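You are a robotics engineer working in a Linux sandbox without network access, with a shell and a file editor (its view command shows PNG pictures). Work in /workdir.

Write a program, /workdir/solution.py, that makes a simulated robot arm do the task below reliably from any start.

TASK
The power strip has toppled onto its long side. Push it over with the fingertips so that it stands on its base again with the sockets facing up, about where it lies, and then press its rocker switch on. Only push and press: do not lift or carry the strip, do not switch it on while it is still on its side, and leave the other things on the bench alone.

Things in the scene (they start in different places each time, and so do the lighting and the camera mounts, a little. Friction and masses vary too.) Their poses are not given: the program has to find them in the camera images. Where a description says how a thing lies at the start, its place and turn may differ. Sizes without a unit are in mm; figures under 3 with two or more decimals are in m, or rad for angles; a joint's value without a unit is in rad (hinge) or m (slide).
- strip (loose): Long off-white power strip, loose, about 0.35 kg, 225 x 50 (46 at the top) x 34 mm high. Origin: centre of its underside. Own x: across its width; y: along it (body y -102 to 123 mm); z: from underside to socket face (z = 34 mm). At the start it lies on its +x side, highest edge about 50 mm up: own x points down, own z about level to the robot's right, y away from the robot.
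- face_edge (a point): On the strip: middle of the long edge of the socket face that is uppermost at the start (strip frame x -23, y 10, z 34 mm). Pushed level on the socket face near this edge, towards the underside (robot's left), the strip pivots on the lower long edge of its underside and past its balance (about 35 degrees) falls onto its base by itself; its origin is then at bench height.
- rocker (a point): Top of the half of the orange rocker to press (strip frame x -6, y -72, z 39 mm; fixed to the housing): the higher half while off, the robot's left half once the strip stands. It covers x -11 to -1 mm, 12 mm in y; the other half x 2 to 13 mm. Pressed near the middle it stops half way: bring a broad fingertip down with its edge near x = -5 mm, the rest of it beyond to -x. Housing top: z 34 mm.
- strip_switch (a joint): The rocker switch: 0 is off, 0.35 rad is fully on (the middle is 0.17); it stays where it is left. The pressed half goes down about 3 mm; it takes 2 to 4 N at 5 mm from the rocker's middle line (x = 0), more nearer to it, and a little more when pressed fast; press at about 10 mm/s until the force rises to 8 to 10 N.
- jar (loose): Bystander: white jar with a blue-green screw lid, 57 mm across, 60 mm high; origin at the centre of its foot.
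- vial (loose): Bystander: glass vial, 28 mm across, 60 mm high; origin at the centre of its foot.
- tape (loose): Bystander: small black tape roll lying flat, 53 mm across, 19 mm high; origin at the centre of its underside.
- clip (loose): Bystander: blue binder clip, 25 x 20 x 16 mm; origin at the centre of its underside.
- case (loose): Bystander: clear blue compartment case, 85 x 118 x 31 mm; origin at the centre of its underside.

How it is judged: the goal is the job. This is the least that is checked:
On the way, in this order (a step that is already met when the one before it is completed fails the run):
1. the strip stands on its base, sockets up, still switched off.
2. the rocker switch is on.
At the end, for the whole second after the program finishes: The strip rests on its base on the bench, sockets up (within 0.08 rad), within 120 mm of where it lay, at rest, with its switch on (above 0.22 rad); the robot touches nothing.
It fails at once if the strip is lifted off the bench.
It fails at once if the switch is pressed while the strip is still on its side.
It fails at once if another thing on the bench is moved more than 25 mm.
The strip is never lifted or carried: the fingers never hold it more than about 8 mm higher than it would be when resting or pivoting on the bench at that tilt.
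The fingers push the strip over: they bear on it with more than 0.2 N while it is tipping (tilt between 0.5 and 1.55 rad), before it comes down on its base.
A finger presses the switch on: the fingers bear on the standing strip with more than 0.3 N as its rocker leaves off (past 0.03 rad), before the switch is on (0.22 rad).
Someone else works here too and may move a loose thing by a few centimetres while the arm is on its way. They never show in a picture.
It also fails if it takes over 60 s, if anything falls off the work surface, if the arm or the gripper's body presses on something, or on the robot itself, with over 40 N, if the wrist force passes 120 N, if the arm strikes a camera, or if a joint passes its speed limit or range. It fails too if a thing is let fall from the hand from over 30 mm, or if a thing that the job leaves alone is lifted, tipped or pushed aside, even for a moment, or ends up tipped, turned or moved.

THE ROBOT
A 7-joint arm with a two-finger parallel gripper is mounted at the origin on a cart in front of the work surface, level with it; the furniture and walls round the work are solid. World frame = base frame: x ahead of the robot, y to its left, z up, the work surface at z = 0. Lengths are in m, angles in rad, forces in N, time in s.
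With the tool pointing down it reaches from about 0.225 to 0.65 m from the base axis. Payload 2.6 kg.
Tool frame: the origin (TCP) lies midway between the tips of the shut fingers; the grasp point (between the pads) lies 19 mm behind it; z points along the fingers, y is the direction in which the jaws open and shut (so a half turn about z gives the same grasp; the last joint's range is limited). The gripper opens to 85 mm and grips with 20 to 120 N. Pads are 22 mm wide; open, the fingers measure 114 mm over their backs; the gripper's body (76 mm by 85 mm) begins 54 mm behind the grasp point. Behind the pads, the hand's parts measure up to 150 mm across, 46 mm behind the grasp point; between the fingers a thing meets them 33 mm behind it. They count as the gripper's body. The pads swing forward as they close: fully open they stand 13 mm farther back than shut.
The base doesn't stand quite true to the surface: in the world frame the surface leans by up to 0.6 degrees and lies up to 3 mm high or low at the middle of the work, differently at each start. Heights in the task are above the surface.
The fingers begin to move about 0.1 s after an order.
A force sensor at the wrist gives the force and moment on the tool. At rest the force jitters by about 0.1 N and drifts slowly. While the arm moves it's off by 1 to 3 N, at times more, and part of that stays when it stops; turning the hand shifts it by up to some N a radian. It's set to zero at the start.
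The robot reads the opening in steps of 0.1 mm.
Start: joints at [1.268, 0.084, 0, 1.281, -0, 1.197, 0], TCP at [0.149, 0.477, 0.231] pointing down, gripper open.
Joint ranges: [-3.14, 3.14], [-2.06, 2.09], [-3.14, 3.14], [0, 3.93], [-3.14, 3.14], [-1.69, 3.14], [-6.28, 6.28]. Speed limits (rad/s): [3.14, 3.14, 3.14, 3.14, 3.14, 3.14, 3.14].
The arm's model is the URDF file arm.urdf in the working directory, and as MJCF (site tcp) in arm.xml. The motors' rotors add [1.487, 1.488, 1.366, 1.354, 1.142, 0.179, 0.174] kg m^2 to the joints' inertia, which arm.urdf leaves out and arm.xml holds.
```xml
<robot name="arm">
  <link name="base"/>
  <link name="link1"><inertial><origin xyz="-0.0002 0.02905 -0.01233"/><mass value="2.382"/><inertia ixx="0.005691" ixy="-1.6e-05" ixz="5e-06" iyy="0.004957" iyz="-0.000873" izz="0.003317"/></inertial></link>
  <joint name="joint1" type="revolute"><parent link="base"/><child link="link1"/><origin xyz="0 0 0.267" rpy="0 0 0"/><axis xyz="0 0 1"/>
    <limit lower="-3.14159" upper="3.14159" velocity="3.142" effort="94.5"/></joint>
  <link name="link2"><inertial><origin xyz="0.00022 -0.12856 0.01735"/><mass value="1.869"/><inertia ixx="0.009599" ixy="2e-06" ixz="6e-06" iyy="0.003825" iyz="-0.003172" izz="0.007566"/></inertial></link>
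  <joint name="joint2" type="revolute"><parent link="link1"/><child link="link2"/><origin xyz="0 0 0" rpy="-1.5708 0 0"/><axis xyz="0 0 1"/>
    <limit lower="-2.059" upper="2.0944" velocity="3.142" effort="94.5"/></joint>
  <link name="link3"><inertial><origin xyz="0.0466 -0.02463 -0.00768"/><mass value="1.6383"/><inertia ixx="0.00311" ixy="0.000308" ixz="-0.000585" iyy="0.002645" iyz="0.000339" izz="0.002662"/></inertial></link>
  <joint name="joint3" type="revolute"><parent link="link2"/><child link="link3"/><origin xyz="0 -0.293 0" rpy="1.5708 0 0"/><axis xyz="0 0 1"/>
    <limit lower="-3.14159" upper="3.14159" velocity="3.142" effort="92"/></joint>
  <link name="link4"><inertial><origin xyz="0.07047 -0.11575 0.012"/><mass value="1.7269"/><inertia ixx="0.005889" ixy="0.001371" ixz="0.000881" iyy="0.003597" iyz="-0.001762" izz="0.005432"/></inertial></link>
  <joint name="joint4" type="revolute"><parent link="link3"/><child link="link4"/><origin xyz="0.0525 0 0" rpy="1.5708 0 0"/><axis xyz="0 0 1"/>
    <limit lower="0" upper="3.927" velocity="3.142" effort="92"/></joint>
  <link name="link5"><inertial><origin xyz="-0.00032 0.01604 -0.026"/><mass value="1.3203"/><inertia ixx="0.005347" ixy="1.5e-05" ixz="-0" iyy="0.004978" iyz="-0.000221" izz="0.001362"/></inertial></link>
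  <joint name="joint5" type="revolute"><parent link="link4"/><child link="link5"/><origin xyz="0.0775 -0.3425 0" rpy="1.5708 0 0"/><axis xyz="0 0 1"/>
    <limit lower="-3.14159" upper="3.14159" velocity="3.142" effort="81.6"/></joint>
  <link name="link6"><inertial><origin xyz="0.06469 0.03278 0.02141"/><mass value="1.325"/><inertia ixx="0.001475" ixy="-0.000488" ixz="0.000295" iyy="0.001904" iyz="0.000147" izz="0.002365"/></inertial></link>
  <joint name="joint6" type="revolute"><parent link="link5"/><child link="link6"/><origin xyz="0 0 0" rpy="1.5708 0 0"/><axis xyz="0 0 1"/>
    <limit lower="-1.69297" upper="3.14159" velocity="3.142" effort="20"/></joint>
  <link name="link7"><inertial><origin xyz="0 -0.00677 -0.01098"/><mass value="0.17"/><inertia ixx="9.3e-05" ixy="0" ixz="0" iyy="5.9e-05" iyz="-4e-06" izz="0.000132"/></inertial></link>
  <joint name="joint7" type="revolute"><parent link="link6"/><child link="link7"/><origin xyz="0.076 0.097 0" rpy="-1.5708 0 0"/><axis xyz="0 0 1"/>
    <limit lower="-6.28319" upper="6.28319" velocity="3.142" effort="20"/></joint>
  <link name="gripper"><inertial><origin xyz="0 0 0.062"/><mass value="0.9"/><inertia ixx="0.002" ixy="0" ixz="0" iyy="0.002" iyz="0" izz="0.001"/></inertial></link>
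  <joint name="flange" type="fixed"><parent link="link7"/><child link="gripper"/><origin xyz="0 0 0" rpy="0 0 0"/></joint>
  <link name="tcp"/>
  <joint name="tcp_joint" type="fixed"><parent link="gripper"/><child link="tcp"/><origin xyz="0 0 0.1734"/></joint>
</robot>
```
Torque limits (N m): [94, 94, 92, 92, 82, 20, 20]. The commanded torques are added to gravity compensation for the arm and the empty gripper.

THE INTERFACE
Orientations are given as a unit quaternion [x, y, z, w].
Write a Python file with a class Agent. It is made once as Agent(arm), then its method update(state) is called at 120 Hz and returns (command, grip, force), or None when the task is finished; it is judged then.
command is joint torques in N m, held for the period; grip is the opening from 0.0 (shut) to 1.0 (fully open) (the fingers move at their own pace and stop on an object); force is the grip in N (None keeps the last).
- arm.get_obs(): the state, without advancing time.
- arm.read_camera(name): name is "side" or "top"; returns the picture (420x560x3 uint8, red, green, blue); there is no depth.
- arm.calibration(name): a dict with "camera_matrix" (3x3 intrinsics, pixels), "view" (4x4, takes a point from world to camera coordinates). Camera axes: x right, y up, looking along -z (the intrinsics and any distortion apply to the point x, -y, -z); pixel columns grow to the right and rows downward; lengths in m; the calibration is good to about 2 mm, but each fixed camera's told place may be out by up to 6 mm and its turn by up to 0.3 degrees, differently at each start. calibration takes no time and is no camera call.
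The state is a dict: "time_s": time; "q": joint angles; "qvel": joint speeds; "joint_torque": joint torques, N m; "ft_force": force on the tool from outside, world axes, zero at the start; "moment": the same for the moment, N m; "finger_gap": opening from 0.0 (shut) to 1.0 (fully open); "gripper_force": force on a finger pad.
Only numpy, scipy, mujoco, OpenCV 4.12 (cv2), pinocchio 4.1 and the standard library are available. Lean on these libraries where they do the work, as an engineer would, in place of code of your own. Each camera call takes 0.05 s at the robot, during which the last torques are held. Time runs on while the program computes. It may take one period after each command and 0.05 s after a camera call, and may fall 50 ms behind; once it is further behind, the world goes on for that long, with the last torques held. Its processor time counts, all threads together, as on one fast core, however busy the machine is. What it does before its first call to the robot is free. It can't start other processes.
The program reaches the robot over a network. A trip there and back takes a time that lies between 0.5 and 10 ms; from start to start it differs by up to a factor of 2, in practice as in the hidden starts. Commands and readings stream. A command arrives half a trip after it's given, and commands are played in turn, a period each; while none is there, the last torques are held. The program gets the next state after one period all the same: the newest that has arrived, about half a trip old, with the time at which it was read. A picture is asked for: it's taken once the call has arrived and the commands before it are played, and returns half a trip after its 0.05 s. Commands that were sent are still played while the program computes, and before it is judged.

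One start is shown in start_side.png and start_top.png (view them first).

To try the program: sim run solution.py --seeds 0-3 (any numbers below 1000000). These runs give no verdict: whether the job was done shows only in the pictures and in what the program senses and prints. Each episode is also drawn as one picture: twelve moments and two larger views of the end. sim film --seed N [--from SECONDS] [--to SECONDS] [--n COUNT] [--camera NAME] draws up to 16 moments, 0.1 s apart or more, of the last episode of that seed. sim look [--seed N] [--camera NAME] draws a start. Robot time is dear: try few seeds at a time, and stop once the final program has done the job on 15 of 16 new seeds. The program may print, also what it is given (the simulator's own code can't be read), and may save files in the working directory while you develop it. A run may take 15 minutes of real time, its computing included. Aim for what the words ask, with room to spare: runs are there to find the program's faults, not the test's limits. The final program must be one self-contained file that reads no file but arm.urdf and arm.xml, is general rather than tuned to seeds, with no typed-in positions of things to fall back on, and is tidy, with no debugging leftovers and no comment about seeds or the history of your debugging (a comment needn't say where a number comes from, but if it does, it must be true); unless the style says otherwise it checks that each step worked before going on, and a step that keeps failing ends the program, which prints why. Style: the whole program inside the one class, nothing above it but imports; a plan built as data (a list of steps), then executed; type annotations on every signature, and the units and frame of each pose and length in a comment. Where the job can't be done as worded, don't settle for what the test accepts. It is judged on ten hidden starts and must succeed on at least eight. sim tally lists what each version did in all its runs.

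View /workdir/start_side.png

View /workdir/start_top.png

```bash
cd /workdir; ls -la; cat arm.xml; sim --help; nproc; python --version
```

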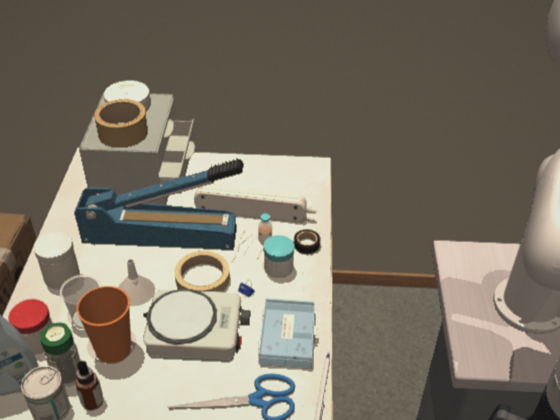

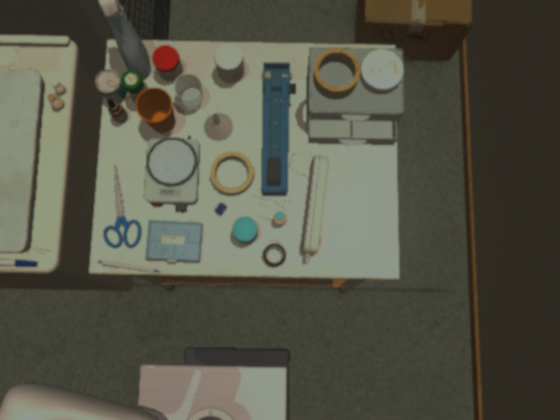

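```text
total 560
drwxr-xr-x  3 agent agent   4096 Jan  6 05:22 .
drwxr-xr-x 23 root  root    4096 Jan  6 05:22 ..
-rw-r--r--  1 agent agent   3501 Jan  1  1970 arm.urdf
-rw-r--r--  1 agent agent   2454 Jan  1  1970 arm.xml
drwxr-xr-x  2 agent agent   4096 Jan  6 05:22 pics
-rw-r--r--  1 agent agent 274350 Jan  1  1970 start_side.png
-rw-r--r--  1 agent agent 276729 Jan  1  1970 start_top.png
<mujoco model="arm">
  <compiler angle="radian" eulerseq="XYZ"/>
  <worldbody>
    <body name="link1" pos="0 0 0.267" euler="0 0 0">
      <joint name="joint1" axis="0 0 1" range="-3.14159 3.14159" armature="1.49"/>
      <inertial pos="-0.0002 0.02905 -0.01233" mass="2.382" fullinertia="0.005691 0.004957 0.003317 -1.6e-05 5e-06 -0.000873"/>
      <body name="link2" pos="0 0 0" euler="-1.5708 0 0">
        <joint name="joint2" axis="0 0 1" range="-2.059 2.0944" armature="1.49"/>
        <inertial pos="0.00022 -0.12856 0.01735" mass="1.869" fullinertia="0.009599 0.003825 0.007566 2e-06 6e-06 -0.003172"/>
        <body name="link3" pos="0 -0.293 0" euler="1.5708 0 0">
          <joint name="joint3" axis="0 0 1" range="-3.14159 3.14159" armature="1.37"/>
          <inertial pos="0.0466 -0.02463 -0.00768" mass="1.6383" fullinertia="0.00311 0.002645 0.002662 0.000308 -0.000585 0.000339"/>
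          <body name="link4" pos="0.0525 0 0" euler="1.5708 0 0">
            <joint name="joint4" axis="0 0 1" range="0 3.927" armature="1.35"/>
            <inertial pos="0.07047 -0.11575 0.012" mass="1.7269" fullinertia="0.005889 0.003597 0.005432 0.001371 0.000881 -0.001762"/>
            <body name="link5" pos="0.0775 -0.3425 0" euler="1.5708 0 0">
              <joint name="joint5" axis="0 0 1" range="-3.14159 3.14159" armature="1.14"/>
              <inertial pos="-0.00032 0.01604 -0.026" mass="1.3203" fullinertia="0.005347 0.004978 0.001362 1.5e-05 -0 -0.000221"/>
              <body name="link6" pos="0 0 0" euler="1.5708 0 0">
                <joint name="joint6" axis="0 0 1" range="-1.69297 3.14159" armature="0.179"/>
                <inertial pos="0.06469 0.03278 0.02141" mass="1.325" fullinertia="0.001475 0.001904 0.002365 -0.000488 0.000295 0.000147"/>
                <body name="link7" pos="0.076 0.097 0" euler="-1.5708 0 0">
                  <joint name="joint7" axis="0 0 1" range="-6.28319 6.28319" armature="0.174"/>
                  <inertial pos="0 -0.00677 -0.01098" mass="0.17" fullinertia="9.3e-05 5.9e-05 0.000132 0 0 -4e-06"/>
                  <body name="gripper" pos="0 0 0" euler="0 0 0">
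                    <inertial pos="0 0 0.062" mass="0.9" diaginertia="0.002 0.002 0.001"/>
                    <site name="tcp" pos="0 0 0.1734"/>
                  </body>
                </body>
              </body>
            </body>
          </body>
        </body>
      </body>
    </body>
  </worldbody>
</mujoco>usage: sim [-h] {run,look,film,tally} ...

positional arguments:
  {run,look,film,tally}

options:
  -h, --help            show this help message and exit
4
Python 3.13.15
```

```bash
cd /workdir; for c in run look film tally; do sim $c --help; done; ls pics; python -c "
import cv2
a=cv2.imread('start_top.png');b=cv2.imread('start_side.png')
cv2.imwrite('/tmp/a.png',np:=cv2.resize(a[130:290,220:400],None,fx=6,fy=6,interpolation=cv2.INTER_CUBIC))
cv2.imwrite('/tmp/b.png',cv2.resize(b[140:290,170:350],None,fx=6,fy=6,interpolation=cv2.INTER_CUBIC))"
```

View /tmp/a.png

View /tmp/b.png

```text
usage: sim run [-h] [--seeds SEEDS] [--film] program

positional arguments:
  program

options:
  -h, --help     show this help message and exit
  --seeds SEEDS
  --film
usage: sim look [-h] [--seed SEED] [--camera CAMERA]

options:
  -h, --help       show this help message and exit
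  --seed SEED
  --camera CAMERA
usage: sim film [-h] [--seed SEED] [--from START] [--to STOP] [--n N]
                [--camera CAMERA]

options:
  -h, --help       show this help message and exit
  --seed SEED
  --from START
  --to STOP
  --n N
  --camera CAMERA
usage: sim tally [-h] [program]

positional arguments:
  program

options:
  -h, --help  show this help message and exit
```

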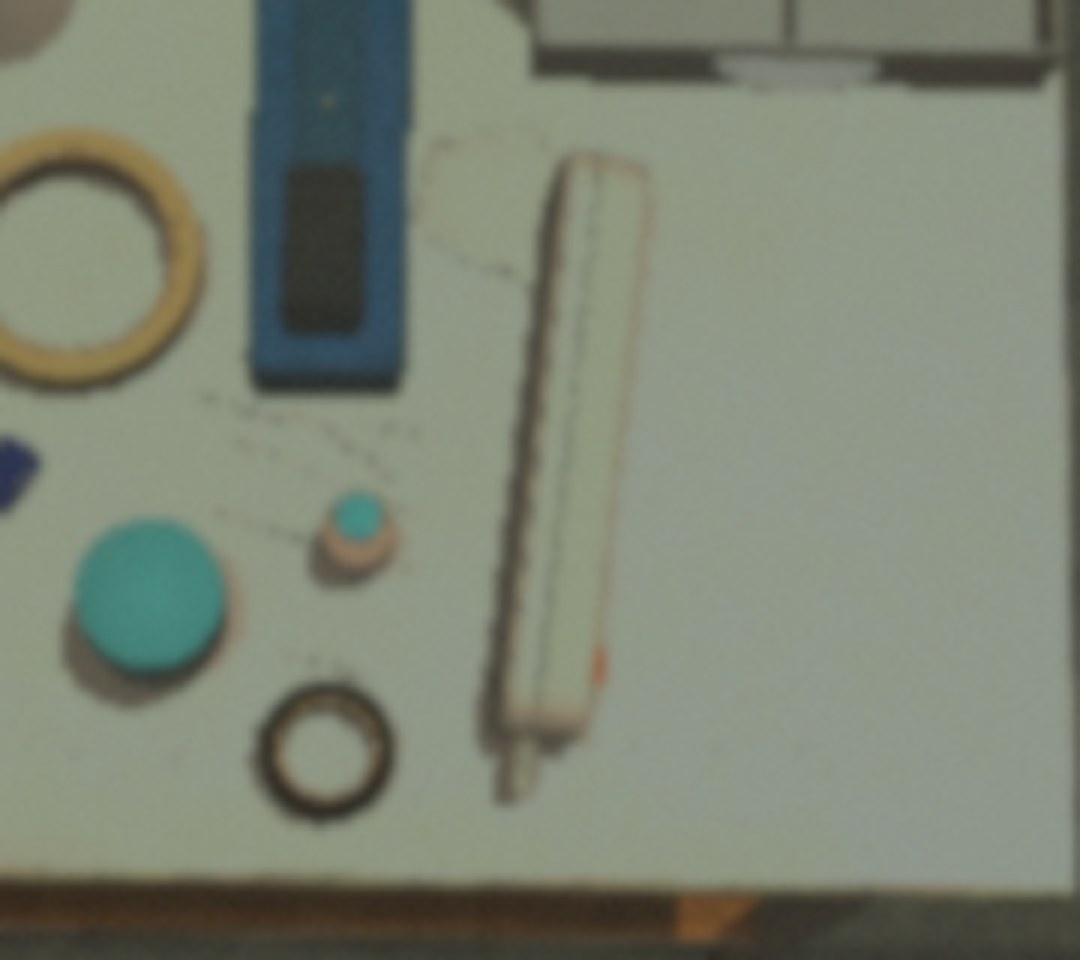

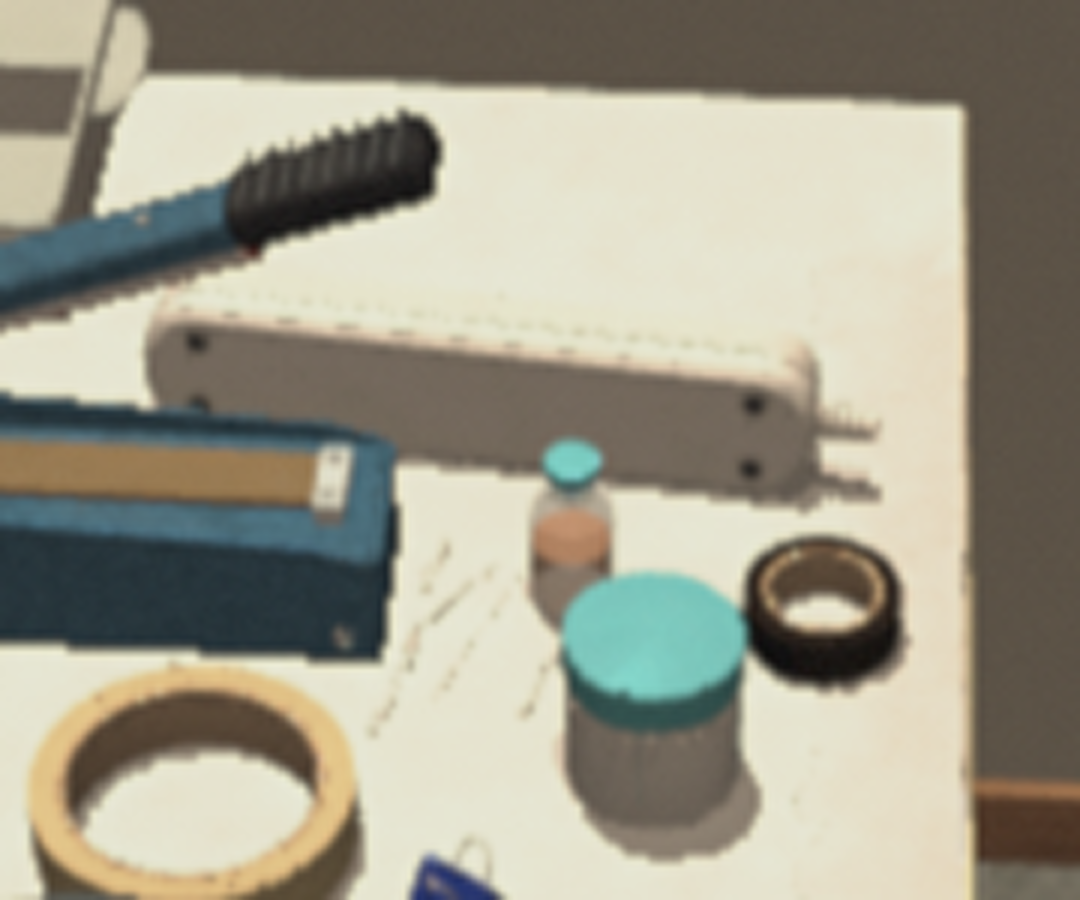

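```bash
cd /workdir; sim look --seed 1; sim look --seed 2 --camera top; ls pics; mkdir -p dev data
cat > dev/grab.py <<'E'
import numpy as np, pickle, time, os
class Agent:
    def __init__(s, arm):
        s.arm=arm
    def update(s, st):
        d={n:[s.arm.read_camera(n) for _ in range(2)] for n in('top','side')}
        d['cal']={n:s.arm.calibration(n) for n in('top','side')}
        d['st']=st
        print(d['cal'], st)
        pickle.dump(d,open('/workdir/data/g_%d.pkl'%time.time_ns(),'wb'))
        return None
E
time sim run dev/grab.py --seeds 0-1; ls data pics
```

```text
picture: /workdir/pics/look_1.png
picture: /workdir/pics/look_2.png
look_1.png
look_2.png
seed 0: ran (1.52 s)
  peaks (forces smoothed over 0.04 s; joint_speed as a share of its limit): {'wrist_N': 0.13, 'joint_speed': 0.0}
  printed:
    {'top': {'camera_matrix': array([[608.9257794 ,   0.        , 280.71028639],
           [  0.        , 608.9257794 , 211.8695136 ],
           [  0.        ,   0.        ,   1.        ]]), 'view': array([[-0.00467894, -0.99997867, -0.00455683, -0.12176467],
           [ 0.97996187, -0.00549261,  0.19910942, -0.48514782],
           [-0.19913021, -0.0035339 ,  0.97996667, -1.280052  ],
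           [ 0.        ,  0.        ,  0.        ,  1.        ]])}, 'side': {'camera_matrix': array([[702.56491948,   0.        , 270.51004143],
           [  0.        , 702.56491948, 218.31736143],
           [  0.        ,   0.        ,   1.        ]]), 'view': array([[-0.99908651, -0.04170467, -0.00931966,  0.45532649],
           [ 0.02095347, -0.6681635 ,  0.74371937, -0.15784823],
           [-0.03724363,  0.74284471,  0.668427  , -1.23826112],
           [ 0.        ,  0.        ,  0.        ,  1.        ]])}} {'time_s': 0.0, 'q': array([ 1.26799167e+00,  8.45705699e-02,  2.20378681e-05,  1.28030802e+00,
           -3.48267598e-06,  1.19747913e+00,  1.85036602e-05]), 'qvel': array([-1.52324525e-03, -6.35410529e-04, -1.25394389e-03, -5.12890292e-05,
            7.19627845e-04,  2.33980237e-03,  2.33755819e-04]), 'joint_torque': array([-5.60035680e-02, -2.17848352e+01, -8.20531812e-02,  1.62142355e+01,
            7.24125995e-02, -1.62408103e+00,  1.33973720e-02]), 'ft_force': array([0., 0., 0.]), 'moment': array([-0.00200866, -0.00129928, -0.00302135]), 'gripper_force': 0.0, 'finger_gap': 1.0001405152224825}
seed 1: ran (1.52 s)
  peaks (forces smoothed over 0.04 s; joint_speed as a share of its limit): {'wrist_N': 0.13, 'joint_speed': 0.0}
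  printed:
    {'top': {'camera_matrix': array([[608.9257794 ,   0.        , 280.71028639],
           [  0.        , 608.9257794 , 211.8695136 ],
           [  0.        ,   0.        ,   1.        ]]), 'view': array([[-0.01899461, -0.99981112,  0.00411337, -0.1325159 ],
           [ 0.98576182, -0.0180399 ,  0.16717713, -0.45458327],
           [-0.16707135,  0.00723027,  0.9859183 , -1.28664999],
           [ 0.        ,  0.        ,  0.        ,  1.        ]])}, 'side': {'camera_matrix': array([[702.56491948,   0.        , 270.51004143],
           [  0.        , 702.56491948, 218.31736143],
           [  0.        ,   0.        ,   1.        ]]), 'view': array([[-0.999699  , -0.02438901,  0.00266219,  0.4553973 ],
           [ 0.01839035, -0.6731162 ,  0.73930803, -0.15256905],
           [-0.01623903,  0.73913446,  0.67336212, -1.2659886 ],
           [ 0.        ,  0.        ,  0.        ,  1.        ]])}} {'time_s': 0.0, 'q': array([ 1.26800830e+00,  8.45759995e-02,  9.74666100e-06,  1.28029522e+00,
            4.08703516e-07,  1.19751475e+00, -4.91876810e-06]), 'qvel': array([-1.30836018e-03, -6.99486389e-05,  1.63561957e-03,  1.26077734e-03,
            9.07245331e-04,  1.19439801e-03,  6.66966043e-04]), 'joint_torque': array([-1.85254390e-01, -2.16138724e+01, -1.88421597e-01,  1.62593625e+01,
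            7.86953512e-02, -1.63441128e+00,  1.32647936e-02]), 'ft_force': array([0., 0., 0.]), 'moment': array([ 0.00298149, -0.00682152,  0.00201822]), 'gripper_force': 0.0, 'finger_gap': 1.0001405152224825}
2 run
data:
g_1799212961793882597.pkl
g_1799212962407357265.pkl

pics:
look_1.png
look_2.png

real	0m2.939s
user	0m0.024s
sys	0m0.000s
```

View /workdir/pics/look_1.png

View /workdir/pics/look_2.png

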